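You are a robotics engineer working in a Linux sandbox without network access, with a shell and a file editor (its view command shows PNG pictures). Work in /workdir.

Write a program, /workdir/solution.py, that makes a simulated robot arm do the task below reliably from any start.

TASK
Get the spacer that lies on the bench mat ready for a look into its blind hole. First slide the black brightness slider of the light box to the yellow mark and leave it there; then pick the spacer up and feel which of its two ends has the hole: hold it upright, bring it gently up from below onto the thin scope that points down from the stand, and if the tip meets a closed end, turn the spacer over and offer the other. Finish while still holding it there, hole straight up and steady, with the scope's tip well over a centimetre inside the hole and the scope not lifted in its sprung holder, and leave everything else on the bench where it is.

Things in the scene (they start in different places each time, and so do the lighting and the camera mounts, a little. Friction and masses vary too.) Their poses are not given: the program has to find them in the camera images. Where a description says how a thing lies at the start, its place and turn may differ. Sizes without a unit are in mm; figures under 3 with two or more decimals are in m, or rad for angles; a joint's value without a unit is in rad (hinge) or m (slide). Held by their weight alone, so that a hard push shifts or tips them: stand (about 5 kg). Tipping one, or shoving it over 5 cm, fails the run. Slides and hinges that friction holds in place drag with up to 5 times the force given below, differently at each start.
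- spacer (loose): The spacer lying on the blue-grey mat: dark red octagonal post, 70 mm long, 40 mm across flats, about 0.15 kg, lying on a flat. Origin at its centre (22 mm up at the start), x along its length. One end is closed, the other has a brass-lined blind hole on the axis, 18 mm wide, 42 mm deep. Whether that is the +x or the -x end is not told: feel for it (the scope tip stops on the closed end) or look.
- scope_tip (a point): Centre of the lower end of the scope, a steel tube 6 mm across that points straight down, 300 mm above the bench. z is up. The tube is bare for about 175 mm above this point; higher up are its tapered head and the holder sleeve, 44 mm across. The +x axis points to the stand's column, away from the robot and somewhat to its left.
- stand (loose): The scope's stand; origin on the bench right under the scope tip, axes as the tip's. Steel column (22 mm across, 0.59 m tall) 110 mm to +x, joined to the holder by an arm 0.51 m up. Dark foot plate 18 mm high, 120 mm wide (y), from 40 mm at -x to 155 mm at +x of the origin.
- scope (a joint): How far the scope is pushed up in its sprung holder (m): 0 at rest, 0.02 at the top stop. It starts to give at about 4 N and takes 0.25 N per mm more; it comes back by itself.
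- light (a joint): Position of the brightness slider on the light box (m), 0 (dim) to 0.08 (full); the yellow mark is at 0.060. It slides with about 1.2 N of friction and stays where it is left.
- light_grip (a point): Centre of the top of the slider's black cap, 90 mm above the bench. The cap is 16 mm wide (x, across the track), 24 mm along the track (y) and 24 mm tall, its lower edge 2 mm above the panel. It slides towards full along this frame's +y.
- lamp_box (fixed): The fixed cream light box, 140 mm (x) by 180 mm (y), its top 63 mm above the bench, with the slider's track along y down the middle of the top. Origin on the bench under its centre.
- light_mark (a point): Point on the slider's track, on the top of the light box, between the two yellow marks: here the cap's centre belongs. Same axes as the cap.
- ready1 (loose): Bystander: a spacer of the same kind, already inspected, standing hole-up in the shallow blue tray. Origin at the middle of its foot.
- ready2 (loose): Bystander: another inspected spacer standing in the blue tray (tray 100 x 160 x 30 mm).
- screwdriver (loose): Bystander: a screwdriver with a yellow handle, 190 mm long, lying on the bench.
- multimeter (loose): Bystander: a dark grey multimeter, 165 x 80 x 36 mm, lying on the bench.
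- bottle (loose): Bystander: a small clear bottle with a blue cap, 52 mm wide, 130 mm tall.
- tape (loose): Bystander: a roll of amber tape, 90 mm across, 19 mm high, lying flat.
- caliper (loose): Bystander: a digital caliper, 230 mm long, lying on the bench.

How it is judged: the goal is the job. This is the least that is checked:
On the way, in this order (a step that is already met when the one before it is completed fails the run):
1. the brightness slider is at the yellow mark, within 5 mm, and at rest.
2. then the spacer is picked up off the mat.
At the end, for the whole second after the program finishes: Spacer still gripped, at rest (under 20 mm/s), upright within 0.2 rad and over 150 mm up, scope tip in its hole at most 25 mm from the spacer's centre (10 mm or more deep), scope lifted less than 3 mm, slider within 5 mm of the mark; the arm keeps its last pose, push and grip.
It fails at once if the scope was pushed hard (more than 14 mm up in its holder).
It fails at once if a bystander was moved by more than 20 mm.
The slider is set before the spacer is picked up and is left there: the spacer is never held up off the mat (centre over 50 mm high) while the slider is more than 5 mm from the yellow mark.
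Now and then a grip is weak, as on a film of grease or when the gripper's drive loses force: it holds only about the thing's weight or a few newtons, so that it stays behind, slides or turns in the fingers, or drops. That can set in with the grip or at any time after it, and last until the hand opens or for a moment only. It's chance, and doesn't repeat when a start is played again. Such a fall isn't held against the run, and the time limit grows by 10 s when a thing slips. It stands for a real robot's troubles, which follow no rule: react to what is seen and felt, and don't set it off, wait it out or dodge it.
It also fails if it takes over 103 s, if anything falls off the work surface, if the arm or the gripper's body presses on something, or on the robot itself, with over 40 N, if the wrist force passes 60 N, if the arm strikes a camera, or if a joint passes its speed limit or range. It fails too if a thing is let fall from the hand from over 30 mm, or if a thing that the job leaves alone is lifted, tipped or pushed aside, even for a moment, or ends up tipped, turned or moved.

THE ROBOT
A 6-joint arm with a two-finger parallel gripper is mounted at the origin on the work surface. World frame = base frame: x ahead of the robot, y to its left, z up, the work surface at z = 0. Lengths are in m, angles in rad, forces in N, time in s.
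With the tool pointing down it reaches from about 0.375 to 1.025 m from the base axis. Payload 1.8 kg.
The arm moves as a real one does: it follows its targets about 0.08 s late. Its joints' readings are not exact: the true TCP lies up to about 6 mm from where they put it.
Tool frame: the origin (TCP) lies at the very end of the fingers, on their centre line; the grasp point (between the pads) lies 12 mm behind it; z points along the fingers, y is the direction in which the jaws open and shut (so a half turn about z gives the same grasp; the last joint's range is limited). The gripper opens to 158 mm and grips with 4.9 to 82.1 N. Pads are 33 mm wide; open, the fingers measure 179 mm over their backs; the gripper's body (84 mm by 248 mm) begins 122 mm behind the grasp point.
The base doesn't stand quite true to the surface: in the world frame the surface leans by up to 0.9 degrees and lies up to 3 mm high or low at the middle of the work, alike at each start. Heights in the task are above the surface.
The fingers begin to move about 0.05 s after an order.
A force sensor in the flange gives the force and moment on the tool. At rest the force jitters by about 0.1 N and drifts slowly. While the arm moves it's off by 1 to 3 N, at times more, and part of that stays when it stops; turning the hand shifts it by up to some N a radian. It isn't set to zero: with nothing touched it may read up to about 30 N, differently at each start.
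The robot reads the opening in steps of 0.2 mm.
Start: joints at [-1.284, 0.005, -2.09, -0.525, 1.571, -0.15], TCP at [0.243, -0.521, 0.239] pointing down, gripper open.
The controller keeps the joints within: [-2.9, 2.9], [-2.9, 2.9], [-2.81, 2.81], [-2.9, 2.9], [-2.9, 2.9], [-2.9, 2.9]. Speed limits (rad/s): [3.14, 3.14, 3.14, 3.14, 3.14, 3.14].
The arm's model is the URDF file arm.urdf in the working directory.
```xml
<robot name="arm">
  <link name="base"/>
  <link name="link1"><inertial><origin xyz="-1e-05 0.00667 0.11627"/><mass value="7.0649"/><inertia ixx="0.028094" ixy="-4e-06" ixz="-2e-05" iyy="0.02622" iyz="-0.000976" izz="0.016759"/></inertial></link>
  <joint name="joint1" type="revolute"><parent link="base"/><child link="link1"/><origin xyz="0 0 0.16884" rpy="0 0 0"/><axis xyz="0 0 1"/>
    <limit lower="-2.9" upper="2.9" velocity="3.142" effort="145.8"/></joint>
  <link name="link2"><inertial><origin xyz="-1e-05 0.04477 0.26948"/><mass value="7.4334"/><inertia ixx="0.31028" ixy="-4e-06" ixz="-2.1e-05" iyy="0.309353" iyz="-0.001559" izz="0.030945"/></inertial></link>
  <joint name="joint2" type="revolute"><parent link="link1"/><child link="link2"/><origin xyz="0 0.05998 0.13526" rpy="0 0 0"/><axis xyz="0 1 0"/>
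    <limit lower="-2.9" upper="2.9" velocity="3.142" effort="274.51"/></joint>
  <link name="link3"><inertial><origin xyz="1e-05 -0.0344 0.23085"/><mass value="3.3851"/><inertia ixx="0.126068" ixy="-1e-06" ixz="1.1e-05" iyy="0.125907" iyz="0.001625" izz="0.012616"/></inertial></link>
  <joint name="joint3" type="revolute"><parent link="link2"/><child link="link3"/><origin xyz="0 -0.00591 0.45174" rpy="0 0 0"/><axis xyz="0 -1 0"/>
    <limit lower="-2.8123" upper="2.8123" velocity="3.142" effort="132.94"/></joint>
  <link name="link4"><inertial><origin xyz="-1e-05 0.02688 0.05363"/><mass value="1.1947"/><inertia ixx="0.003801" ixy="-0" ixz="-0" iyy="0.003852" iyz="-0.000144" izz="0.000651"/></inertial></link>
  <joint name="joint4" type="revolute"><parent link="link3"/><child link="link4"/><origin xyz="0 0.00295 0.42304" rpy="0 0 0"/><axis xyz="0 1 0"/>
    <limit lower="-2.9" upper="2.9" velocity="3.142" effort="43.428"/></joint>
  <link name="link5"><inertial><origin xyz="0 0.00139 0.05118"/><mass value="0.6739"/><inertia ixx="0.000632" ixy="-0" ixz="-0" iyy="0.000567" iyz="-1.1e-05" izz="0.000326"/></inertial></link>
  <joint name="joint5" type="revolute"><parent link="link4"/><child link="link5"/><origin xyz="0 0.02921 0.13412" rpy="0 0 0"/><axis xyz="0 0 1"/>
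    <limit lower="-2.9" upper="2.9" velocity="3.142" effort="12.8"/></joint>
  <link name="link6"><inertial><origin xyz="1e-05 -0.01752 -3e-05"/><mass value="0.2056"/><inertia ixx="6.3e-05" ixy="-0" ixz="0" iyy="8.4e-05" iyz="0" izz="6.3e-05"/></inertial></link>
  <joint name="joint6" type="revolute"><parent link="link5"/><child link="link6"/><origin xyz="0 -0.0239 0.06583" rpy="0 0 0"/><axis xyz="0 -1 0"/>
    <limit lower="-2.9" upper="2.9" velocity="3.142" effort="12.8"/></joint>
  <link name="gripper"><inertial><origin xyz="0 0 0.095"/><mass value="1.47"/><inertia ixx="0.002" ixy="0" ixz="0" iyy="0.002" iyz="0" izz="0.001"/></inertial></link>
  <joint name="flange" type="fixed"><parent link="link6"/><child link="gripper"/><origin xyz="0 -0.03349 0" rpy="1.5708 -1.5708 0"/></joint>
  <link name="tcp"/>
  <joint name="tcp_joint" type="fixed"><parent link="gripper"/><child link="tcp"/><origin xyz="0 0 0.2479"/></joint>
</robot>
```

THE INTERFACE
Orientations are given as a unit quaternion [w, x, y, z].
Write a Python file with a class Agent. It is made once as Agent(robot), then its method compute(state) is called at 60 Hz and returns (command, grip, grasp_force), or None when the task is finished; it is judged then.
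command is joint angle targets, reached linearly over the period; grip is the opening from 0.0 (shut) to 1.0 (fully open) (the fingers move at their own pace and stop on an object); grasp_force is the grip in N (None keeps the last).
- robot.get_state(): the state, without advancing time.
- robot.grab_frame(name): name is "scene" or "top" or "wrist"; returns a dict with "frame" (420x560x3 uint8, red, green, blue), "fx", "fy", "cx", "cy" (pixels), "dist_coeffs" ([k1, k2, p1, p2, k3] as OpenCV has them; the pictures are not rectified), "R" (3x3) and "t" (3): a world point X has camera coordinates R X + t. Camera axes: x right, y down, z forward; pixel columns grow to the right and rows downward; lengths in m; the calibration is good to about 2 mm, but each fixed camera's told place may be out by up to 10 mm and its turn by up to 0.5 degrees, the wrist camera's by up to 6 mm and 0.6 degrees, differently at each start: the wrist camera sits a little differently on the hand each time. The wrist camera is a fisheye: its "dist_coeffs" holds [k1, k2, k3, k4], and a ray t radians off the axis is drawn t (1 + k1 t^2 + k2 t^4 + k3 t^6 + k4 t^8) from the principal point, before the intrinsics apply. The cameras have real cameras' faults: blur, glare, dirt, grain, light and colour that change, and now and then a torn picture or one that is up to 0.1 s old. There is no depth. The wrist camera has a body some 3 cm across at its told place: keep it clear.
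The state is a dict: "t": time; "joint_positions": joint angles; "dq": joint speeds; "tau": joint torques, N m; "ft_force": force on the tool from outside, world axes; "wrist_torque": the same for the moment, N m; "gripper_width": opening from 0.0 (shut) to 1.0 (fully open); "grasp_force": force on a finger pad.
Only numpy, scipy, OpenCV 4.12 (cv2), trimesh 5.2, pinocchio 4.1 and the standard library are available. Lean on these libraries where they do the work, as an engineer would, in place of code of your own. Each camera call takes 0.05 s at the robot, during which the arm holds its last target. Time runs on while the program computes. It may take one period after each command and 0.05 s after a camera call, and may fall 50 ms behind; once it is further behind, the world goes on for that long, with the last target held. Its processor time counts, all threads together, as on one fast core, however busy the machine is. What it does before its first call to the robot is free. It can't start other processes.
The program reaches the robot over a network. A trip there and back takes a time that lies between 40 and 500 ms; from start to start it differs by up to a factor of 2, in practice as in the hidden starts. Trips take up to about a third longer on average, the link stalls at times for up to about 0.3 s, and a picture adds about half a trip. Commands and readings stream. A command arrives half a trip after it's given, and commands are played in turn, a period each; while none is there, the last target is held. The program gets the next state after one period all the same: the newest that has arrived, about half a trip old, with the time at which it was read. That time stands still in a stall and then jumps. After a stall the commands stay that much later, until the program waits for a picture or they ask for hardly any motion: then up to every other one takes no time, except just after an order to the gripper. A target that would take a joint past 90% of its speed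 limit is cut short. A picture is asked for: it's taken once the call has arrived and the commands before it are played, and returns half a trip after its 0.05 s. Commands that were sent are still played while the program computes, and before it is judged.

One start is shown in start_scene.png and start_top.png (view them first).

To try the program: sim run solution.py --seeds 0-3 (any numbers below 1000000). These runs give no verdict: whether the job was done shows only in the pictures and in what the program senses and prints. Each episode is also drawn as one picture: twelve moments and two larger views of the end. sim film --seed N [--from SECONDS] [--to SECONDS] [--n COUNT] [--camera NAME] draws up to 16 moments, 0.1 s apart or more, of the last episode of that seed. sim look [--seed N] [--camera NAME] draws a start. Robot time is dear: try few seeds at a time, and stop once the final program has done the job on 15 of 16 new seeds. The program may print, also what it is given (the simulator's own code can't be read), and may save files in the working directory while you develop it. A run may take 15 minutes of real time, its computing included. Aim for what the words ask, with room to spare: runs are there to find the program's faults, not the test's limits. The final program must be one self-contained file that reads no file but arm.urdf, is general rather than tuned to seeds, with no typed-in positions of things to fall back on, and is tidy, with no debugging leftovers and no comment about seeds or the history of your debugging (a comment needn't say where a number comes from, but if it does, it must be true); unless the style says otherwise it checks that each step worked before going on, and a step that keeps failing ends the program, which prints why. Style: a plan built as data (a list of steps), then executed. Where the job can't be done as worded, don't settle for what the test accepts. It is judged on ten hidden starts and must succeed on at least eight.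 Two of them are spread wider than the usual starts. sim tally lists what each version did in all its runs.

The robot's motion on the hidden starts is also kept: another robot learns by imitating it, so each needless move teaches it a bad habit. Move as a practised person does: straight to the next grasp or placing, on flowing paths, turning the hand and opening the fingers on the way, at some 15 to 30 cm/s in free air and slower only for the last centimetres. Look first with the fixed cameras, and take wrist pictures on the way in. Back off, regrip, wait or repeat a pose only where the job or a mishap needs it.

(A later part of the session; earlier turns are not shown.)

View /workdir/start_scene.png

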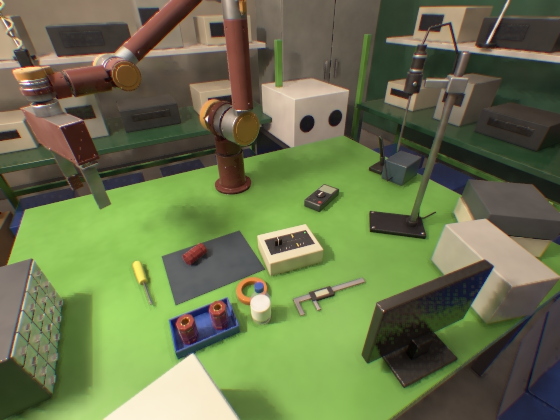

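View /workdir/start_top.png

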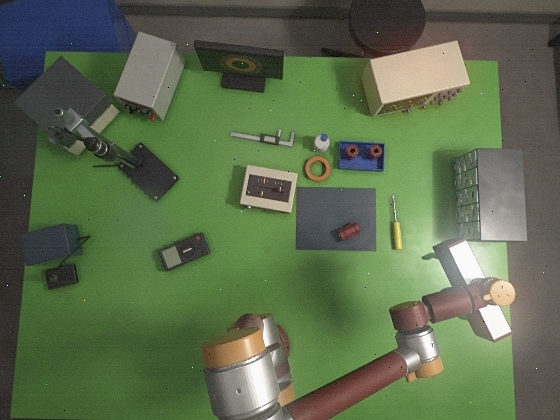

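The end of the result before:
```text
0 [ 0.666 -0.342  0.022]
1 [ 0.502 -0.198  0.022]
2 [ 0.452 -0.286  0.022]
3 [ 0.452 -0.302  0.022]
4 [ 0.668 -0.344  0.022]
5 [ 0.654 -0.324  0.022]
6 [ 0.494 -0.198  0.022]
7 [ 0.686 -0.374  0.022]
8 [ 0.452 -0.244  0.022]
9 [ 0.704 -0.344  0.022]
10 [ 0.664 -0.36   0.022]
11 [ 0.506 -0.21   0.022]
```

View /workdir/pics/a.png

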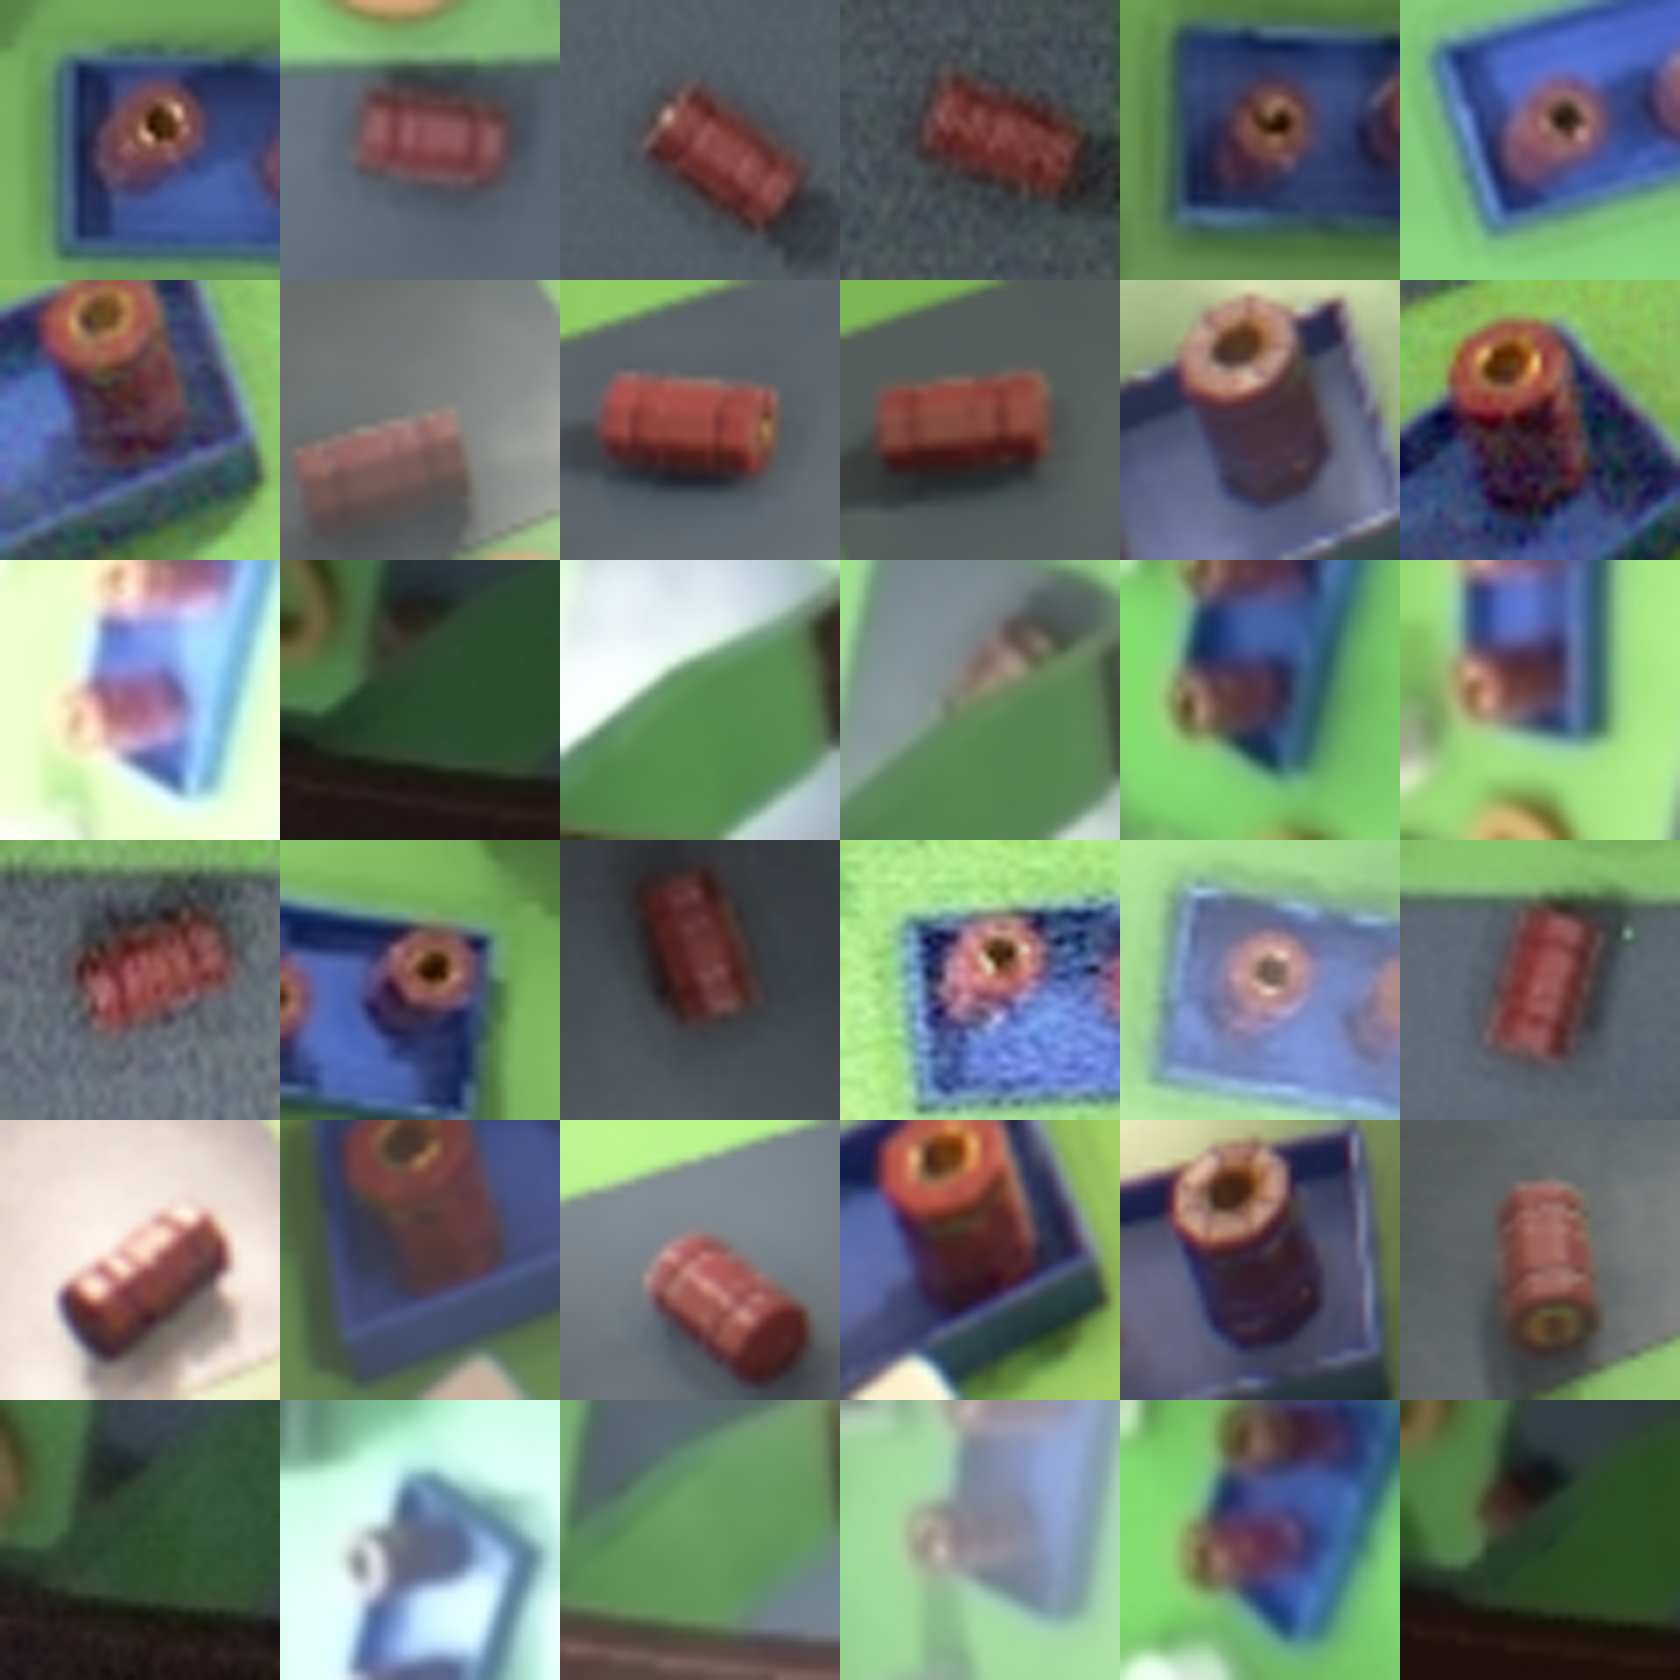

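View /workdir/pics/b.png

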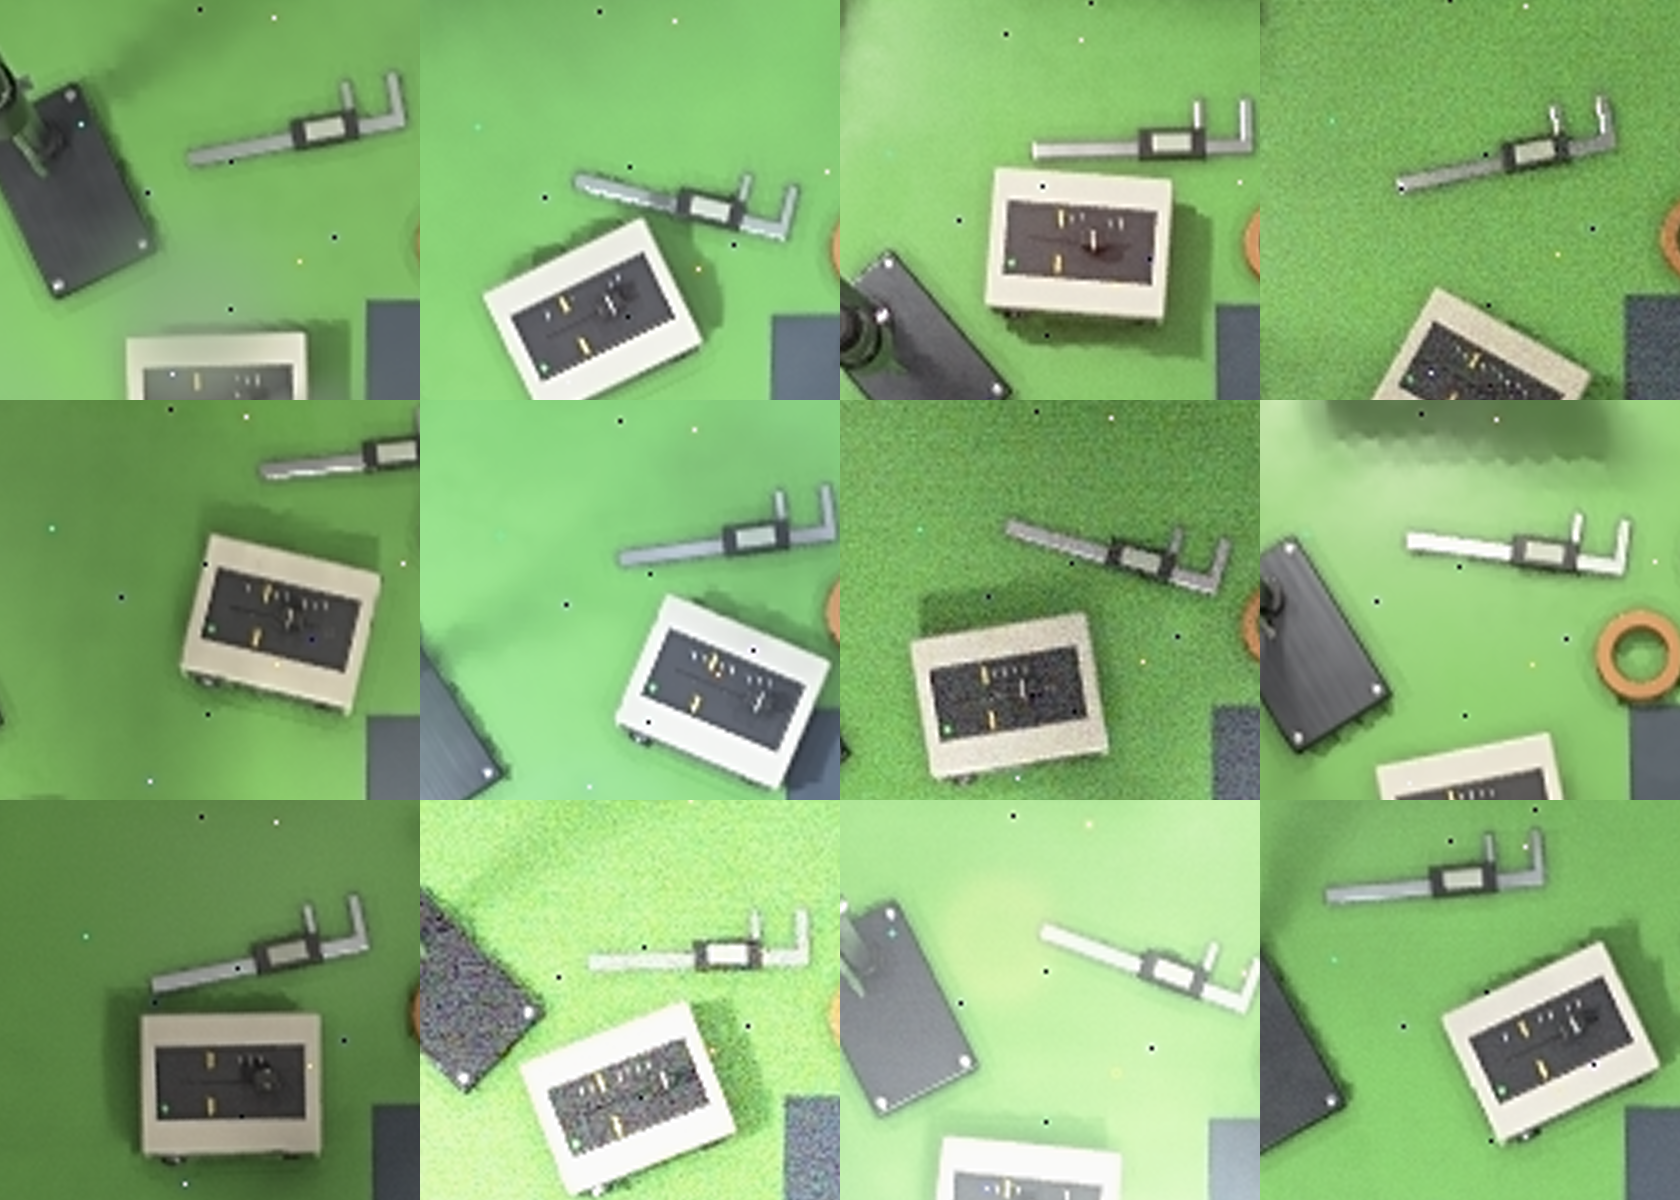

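```bash
cd /workdir; cat > dev/w.py <<'E'
import pickle,cv2,numpy as np, pinocchio as pin
m=pin.buildModelFromUrdf('arm.urdf'); d=m.createData(); fid=m.getFrameId('tcp')
ims=[]
for i in range(12):
    f=pickle.load(open(f'data/start_{i}.pkl','rb'))[2]
    pin.framesForwardKinematics(m,d,f['state']['joint_positions']); T=d.oMf[fid]
    if i<3: print(np.round(T.rotation.T@(-f['R'].T@f['t']-T.translation),5), np.round(f['R']@T.rotation,4).tolist(), np.round(T.rotation,2).tolist())
    ims.append(cv2.resize(f['frame'][180:340,30:530],None,fx=1.6,fy=1.6,interpolation=cv2.INTER_CUBIC))
cv2.imwrite('pics/a.png',np.vstack([np.hstack(ims[i:i+2]) for i in range(0,12,2)])[...,::-1])
E
python3 dev/w.py
```

View /workdir/pics/a.png

```text
[ 0.07251  0.00536 -0.22863] [[-0.0004, 1.0, -0.0001], [-0.977, -0.0004, -0.2135], [-0.2135, 0.0, 0.977]] [[0.42, -0.91, -0.0], [-0.91, -0.42, 0.01], [-0.01, -0.0, -1.0]]
[ 0.07251  0.00537 -0.22867] [[-0.0004, 1.0, -0.0001], [-0.977, -0.0004, -0.2134], [-0.2134, 0.0, 0.977]] [[0.42, -0.91, -0.0], [-0.91, -0.42, 0.01], [-0.01, -0.0, -1.0]]
[ 0.07251  0.00537 -0.22866] [[-0.0004, 1.0, -0.0001], [-0.977, -0.0004, -0.2134], [-0.2134, 0.0, 0.977]] [[0.42, -0.91, -0.0], [-0.91, -0.42, 0.01], [-0.01, -0.0, -1.0]]
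```

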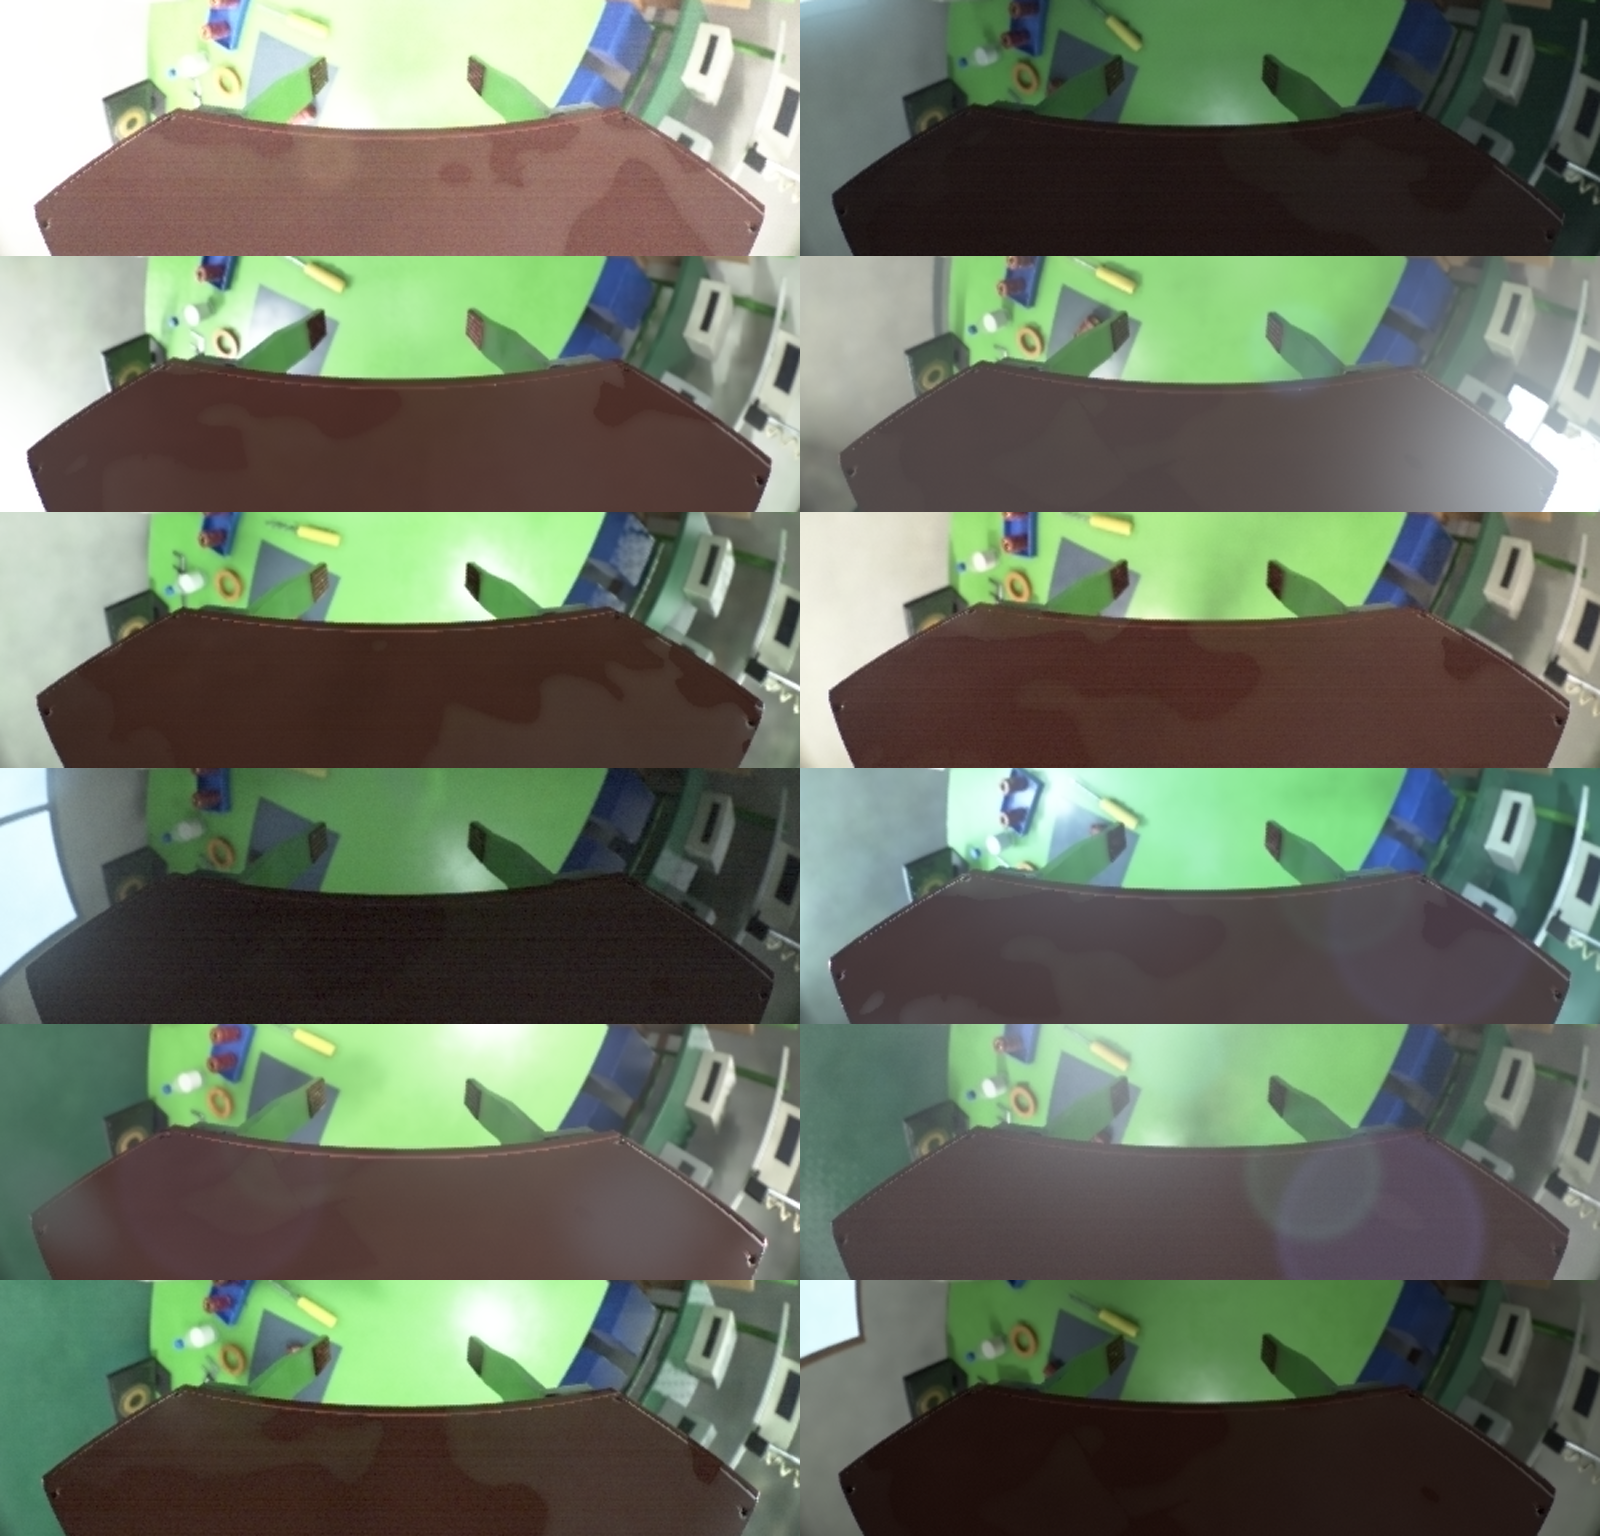

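```bash
cd /workdir; cat > dev/core.py <<'E'
import cv2
import numpy as np
import pinocchio as pin
from scipy.optimize import least_squares
from scipy.signal import fftconvolve
from scipy.spatial.transform import Rotation
DT=1/60
UP=np.array([0,0,1.])
def rot_z(a):
    c,s=np.cos(a),np.sin(a); return np.array([[c,-s,0],[s,c,0],[0,0,1.]])
def heading(a): return np.array([np.cos(a),np.sin(a),0.])
def wrap(a): return (a+np.pi)%(2*np.pi)-np.pi
def hand_rotation(yaw,tilt):
    x=np.cos(tilt)*heading(yaw)+np.sin(tilt)*UP
    z=np.sin(tilt)*heading(yaw)-np.cos(tilt)*UP
    return np.column_stack([x,np.cross(z,x),z])
class Arm:
    def __init__(s):
        s.model=pin.buildModelFromUrdf('arm.urdf'); s.data=s.model.createData(); s.tcp=s.model.getFrameId('tcp')
    def fk(s,q):
        pin.framesForwardKinematics(s.model,s.data,q); T=s.data.oMf[s.tcp]
        return T.translation-0.012*T.rotation[:,2],T.rotation.copy()
    def ik(s,p,R,q):
        q=q.copy(); goal=p+0.012*R[:,2]
        for _ in range(100):
            J=pin.computeFrameJacobian(s.model,s.data,q,s.tcp,pin.LOCAL_WORLD_ALIGNED)
            T=pin.updateFramePlacement(s.model,s.data,s.tcp)
            e=np.r_[goal-T.translation,pin.log3(R@T.rotation.T)]
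            if e@e<1e-10: return q
            d=np.linalg.solve(J.T@J+1e-6*np.eye(6),J.T@e); q+=d*min(1,.3/np.abs(d).max())
        raise RuntimeError('ik')
class View:
    def __init__(s,f):
        s.image=f['frame'].astype(np.float32); s.R=np.array(f['R']); s.C=-s.R.T@f['t']
        s.f=np.array([f['fx'],f['fy']]); s.c=np.array([f['cx'],f['cy']]); s.k=np.array(f['dist_coeffs']); s.fisheye=len(s.k)==4
    def project(s,X):
        c=(X-s.C)@s.R.T; r=np.hypot(c[...,0],c[...,1])+1e-12
        t=np.arctan2(r,c[...,2]) if s.fisheye else r/c[...,2]
        t2=t*t
        return c[...,:2]*(t*(1+t2*(s.k[0]+t2*s.k[1]))/r)[...,None]*s.f+s.c
    def sample(s,X,image=None):
        uv=s.project(X).astype(np.float32)
        return cv2.remap(s.image if image is None else image,uv,None,cv2.INTER_LINEAR,borderMode=cv2.BORDER_REPLICATE)
def grid(xs,ys,z):
    x,y=np.meshgrid(xs,ys,indexing='ij'); return np.stack([x,y,np.full_like(x,z)],-1)
def rect_mask(n,step,yaw,hx,hy):
    a=np.arange(-n,n+1)*step; P=np.abs(grid(a,a,0.)@rot_z(yaw))
    return (np.clip((hx-P[...,0])/step+.5,0,1)*np.clip((hy-P[...,1])/step+.5,0,1)).astype(np.float32)
STEP=.005
XS=np.arange(.1,1.0,STEP); YS=np.arange(-.6,.8,STEP)
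YAWS=np.radians(np.arange(-90,90,7.5))
def bank(n,layers):
    out=[]
    for yaw in YAWS:
        out.append(sum(w*rect_mask(n,STEP,yaw,hx,hy) for w,hx,hy in layers))
    return out
def contrast(n,inner,outer):
    out=[]
    for yaw in YAWS:
        a=rect_mask(n,STEP,yaw,*inner); b=rect_mask(n,STEP,yaw,*outer)-a
        out.append(a/a.sum()-b/b.sum())
    return out
BOXT=contrast(24,(.037,.075),(.07,.09))
def outline(n,hx,hy,w):
    out=[]
    for yaw in YAWS:
        m=rect_mask(n,STEP,yaw,hx,hy); a=m-rect_mask(n,STEP,yaw,hx-w,hy-w); b=rect_mask(n,STEP,yaw,hx+w,hy+w)-m
        out.append(a/a.sum()-b/b.sum())
    return out
FOOTT=outline(28,.0975,.06,.02)
def peak(S):
    k,i,j=np.unravel_index(S.argmax(),S.shape); return np.array([XS[i],YS[j],YAWS[k]]),S.max()
def green(im):
    return (im[...,1]-(im[...,0]+im[...,2])/2)/(im.mean(-1)+10)
def coarse(top,scene):
    S=0
    for v in (top,scene):
        im=v.sample(grid(XS,YS,.063)); g=np.log(im.min(-1)+20)
        s=np.array([cv2.filter2D(g,-1,-k) for k in BOXT])
        S=S+(s if v is top else np.array([cv2.dilate(a,np.ones((5,5))) for a in s]))
    box,sb=peak(S)
    S=0
    for v in (top,scene):
        g=np.clip(green(v.sample(grid(XS,YS,.018))),0,.2)/.2
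        s=np.array([cv2.filter2D(g,-1,-k) for k in FOOTT])
        S=S+(s if v is top else .5*np.array([cv2.dilate(a,np.ones((5,5))) for a in s]))
    S[:,np.hypot(XS[:,None]-box[0],YS-box[1])<.12]=0
    foot,sf=peak(S)
    S[:,np.hypot(XS[:,None]-foot[0],YS-foot[1])<.1]=0
    return box,sb,foot,sf,peak(S)
def red(im):
    return (im[...,0]-im[...,1:].max(-1)-np.abs(im[...,1]-im[...,2])*.5)/(im.mean(-1)+30)
SPT=contrast(12,(.035,.02),(.05,.035))
def coarse_spacer(top,scene):
    S=0
    for v in (top,scene):
        im=cv2.GaussianBlur(v.sample(grid(XS,YS,.025)),(0,0),.7); g=np.clip(red(im),0,.3)
        s=np.array([cv2.filter2D(g,-1,k) for k in SPT])
        if v is top: S=s; blue=cv2.blur(np.clip((im[...,2]-im[...,1])/(im.mean(-1)+30)-.12,0,.2),(21,21))
        else: S=S+cv2.dilate(s.max(0),np.ones((5,5)))*.5
    S=S-4*blue
    p,sc=peak(S); S[:,np.hypot(XS[:,None]-p[0],YS-p[1])<.06]=0
    return p,sc,peak(S)
E
cat > dev/t1.py <<'E'
import sys,pickle,time; sys.path.insert(0,'dev'); from core import *
np.set_printoptions(precision=3,suppress=True)
for i in range(12):
    F=pickle.load(open(f'data/start_{i}.pkl','rb')); t,s=View(F[0]),View(F[1]); t0=time.time()
    b,sb,f,sf,n=coarse(t,s); p=coarse_spacer(t,s)
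    tip=f[:2]-.0575*heading(f[2])[:2]
    print(i,b,round(sb,2),'|',tip,f[2].round(2),round(sf,2),n[0],round(n[1],2),'|',p[0],round(p[1],2),p[2][0],round(p[2][1],2),round(time.time()-t0,2))
A=Arm(); q0=np.array([0,0,-2.09,-.525,1.571,0])
for tip in ([.5,.33],[.42,.42],[.6,.25]):
  for psi in (50,70,90,105):
    q=A.ik(np.r_[tip,.26],hand_rotation(np.radians(psi),np.pi/2-.5),q0); A.fk(q); print(tip,psi,q,A.data.oMi[4].translation)
for yaw in range(-170,181,30):
    qq=q0.copy(); qq[5]=-np.radians(yaw+25); qq[0]=-.5
    q=A.ik(np.r_[.42,-.22,.026],hand_rotation(np.radians(yaw),-.5),qq); A.fk(q); print(yaw,q,A.data.oMi[4].translation)
E
python3 dev/t1.py
```

```text
0 [0.445 0.055 0.   ] 0.8 | [0.617 0.188] 0.39 0.72 [ 0.655 -0.4   -1.571] 0.71 | [ 0.38  -0.225  0.916] 0.35 [ 0.1  -0.45  0.  ] 0.16 0.49
1 [0.535 0.095 0.393] 0.91 | [0.435 0.349] 0.92 0.77 [ 0.645 -0.365 -1.44 ] 0.63 | [ 0.505 -0.205  1.44 ] 0.31 [ 0.325 -0.6   -1.571] 0.15 0.45
2 [ 0.61   0.03  -0.131] 1.33 | [0.459 0.169] 0.79 0.89 [ 0.45  -0.175  0.   ] 0.74 | [ 0.44  -0.3    0.916] 0.33 [ 0.1   -0.46  -0.131] 0.15 0.46
3 [ 0.46   0.05  -0.524] 1.51 | [0.44  0.341] 0.52 0.98 [ 0.455 -0.31   0.   ] 0.71 | [ 0.455 -0.31   1.178] 0.33 [ 0.125 -0.47  -1.309] 0.13 0.47
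4 [ 0.63  -0.01  -0.262] 1.35 | [0.545 0.346] 0.52 0.81 [ 0.43  -0.165  0.   ] 0.75 | [ 0.395 -0.22  -0.785] 0.33 [ 0.1   -0.44  -0.131] 0.16 0.46
5 [ 0.56  -0.03  -0.393] 1.34 | [0.48  0.266] 0.52 0.84 [ 0.445 -0.315  0.   ] 0.72 | [ 0.41 -0.25 -1.44] 0.31 [ 0.105 -0.455 -0.131] 0.12 0.47
6 [0.555 0.1   0.131] 1.33 | [0.499 0.335] 0.65 1.0 [ 0.445 -0.32   0.   ] 0.75 | [ 0.5   -0.205 -1.178] 0.34 [ 0.1   -0.465 -1.571] 0.17 0.46
7 [0.435 0.055 0.262] 1.34 | [0.57  0.216] 0.52 0.97 [ 0.445 -0.315  0.   ] 0.79 | [ 0.42  -0.335 -1.309] 0.33 [ 0.1  -0.45  0.  ] 0.14 0.47
8 [0.57 0.04 0.  ] 1.29 | [0.504 0.369] 0.79 0.74 [ 0.445 -0.17   0.   ] 0.67 | [ 0.47  -0.24   0.393] 0.35 [ 0.1   -0.485 -1.309] 0.14 0.39
9 [0.55  0.065 0.393] 1.06 | [0.629 0.219] 0.79 0.94 [ 0.45 -0.31  0.  ] 0.75 | [ 0.39  -0.195  1.309] 0.34 [ 0.13  -0.46  -1.309] 0.14 0.41
10 [ 0.435  0.085 -0.131] 0.99 | [0.6   0.201] 0.52 0.96 [ 0.645 -0.41   1.44 ] 0.73 | [ 0.405 -0.315 -0.916] 0.24 [ 0.58  -0.215 -1.047] 0.06 0.42
11 [ 0.61  -0.02   0.393] 0.91 | [0.56  0.266] 0.52 0.87 [ 0.445 -0.165  0.   ] 0.72 | [ 0.505 -0.215 -0.262] 0.36 [ 0.32  -0.6   -0.393] 0.15 0.45
[0.5, 0.33] 50 [ 0.136  0.663 -2.59  -2.618  2.201 -0.41 ] [0.221 0.088 0.24 ]
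[0.5, 0.33] 70 [ 0.005  0.437 -2.581 -2.012  2.538 -0.915] [0.243 0.058 0.294]
[0.5, 0.33] 90 [-0.027  0.111 -2.404 -0.894  2.641 -1.628] [0.3   0.049 0.411]
[0.5, 0.33] 105 [-0.009  0.124 -2.121 -0.219  2.579 -2.095] [0.387 0.054 0.488]
[0.42, 0.42] 50 [ 0.461  0.712 -2.597 -2.772  1.929 -0.206] [0.176 0.151 0.229]
[0.42, 0.42] 70 [ 0.262  0.595 -2.604 -2.438  2.373 -0.601] [0.206 0.114 0.256]
[0.42, 0.42] 90 [ 0.177  0.262 -2.556 -1.558  2.614 -1.214] [0.238 0.1   0.339]
[0.42, 0.42] 105 [ 0.171  0.079 -2.353 -0.696  2.634 -1.759] [0.297 0.109 0.433]
[0.6, 0.25] 50 [-0.077  0.602 -2.453 -2.302  2.366 -0.591] [0.296 0.034 0.255]
[0.6, 0.25] 70 [-0.153  0.362 -2.401 -1.534  2.608 -1.179] [0.321 0.008 0.334]
[0.6, 0.25] 90 [-0.157  0.21  -2.118 -0.479  2.62  -1.889] [ 0.406 -0.006  0.455]
[0.6, 0.25] 105 [-0.128  0.305 -1.813  0.06   2.518 -2.279] [ 0.5   -0.007  0.515]
-170 [-0.948  0.74  -2.73  -2.131  2.018  2.072] [ 0.144 -0.103  0.237]
-140 [-0.979  0.425 -2.608 -1.404  2.068  1.449] [ 0.177 -0.161  0.295]
-110 [-0.927  0.337 -2.407 -0.882  1.984  0.931] [ 0.234 -0.216  0.341]
-80 [-0.83   0.362 -2.225 -0.584  1.831  0.509] [ 0.3   -0.244  0.367]
-50 [-0.713  0.399 -2.114 -0.447  1.647  0.14 ] [ 0.358 -0.235  0.378]
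-20 [-0.593  0.412 -2.097 -0.45   1.455 -0.215] [ 0.389 -0.194  0.377]
10 [-0.483  0.4   -2.178 -0.599  1.273 -0.596] [ 0.382 -0.136  0.363]
40 [-0.4    0.399 -2.337 -0.922  1.13  -1.043] [ 0.338 -0.081  0.332]
70 [-0.368  0.497 -2.519 -1.456  1.071 -1.592] [ 0.271 -0.043  0.281]
100 [-0.418  0.749 -2.642 -2.116  1.162 -2.226] [ 0.209 -0.031  0.225]
130 [-0.579  0.983 -2.694 -2.588  1.431 -2.882] [ 0.165 -0.04   0.191]
160 [-0.798  1.008 -2.73  -2.624  1.781 -3.542] [ 0.142 -0.064  0.195]
```

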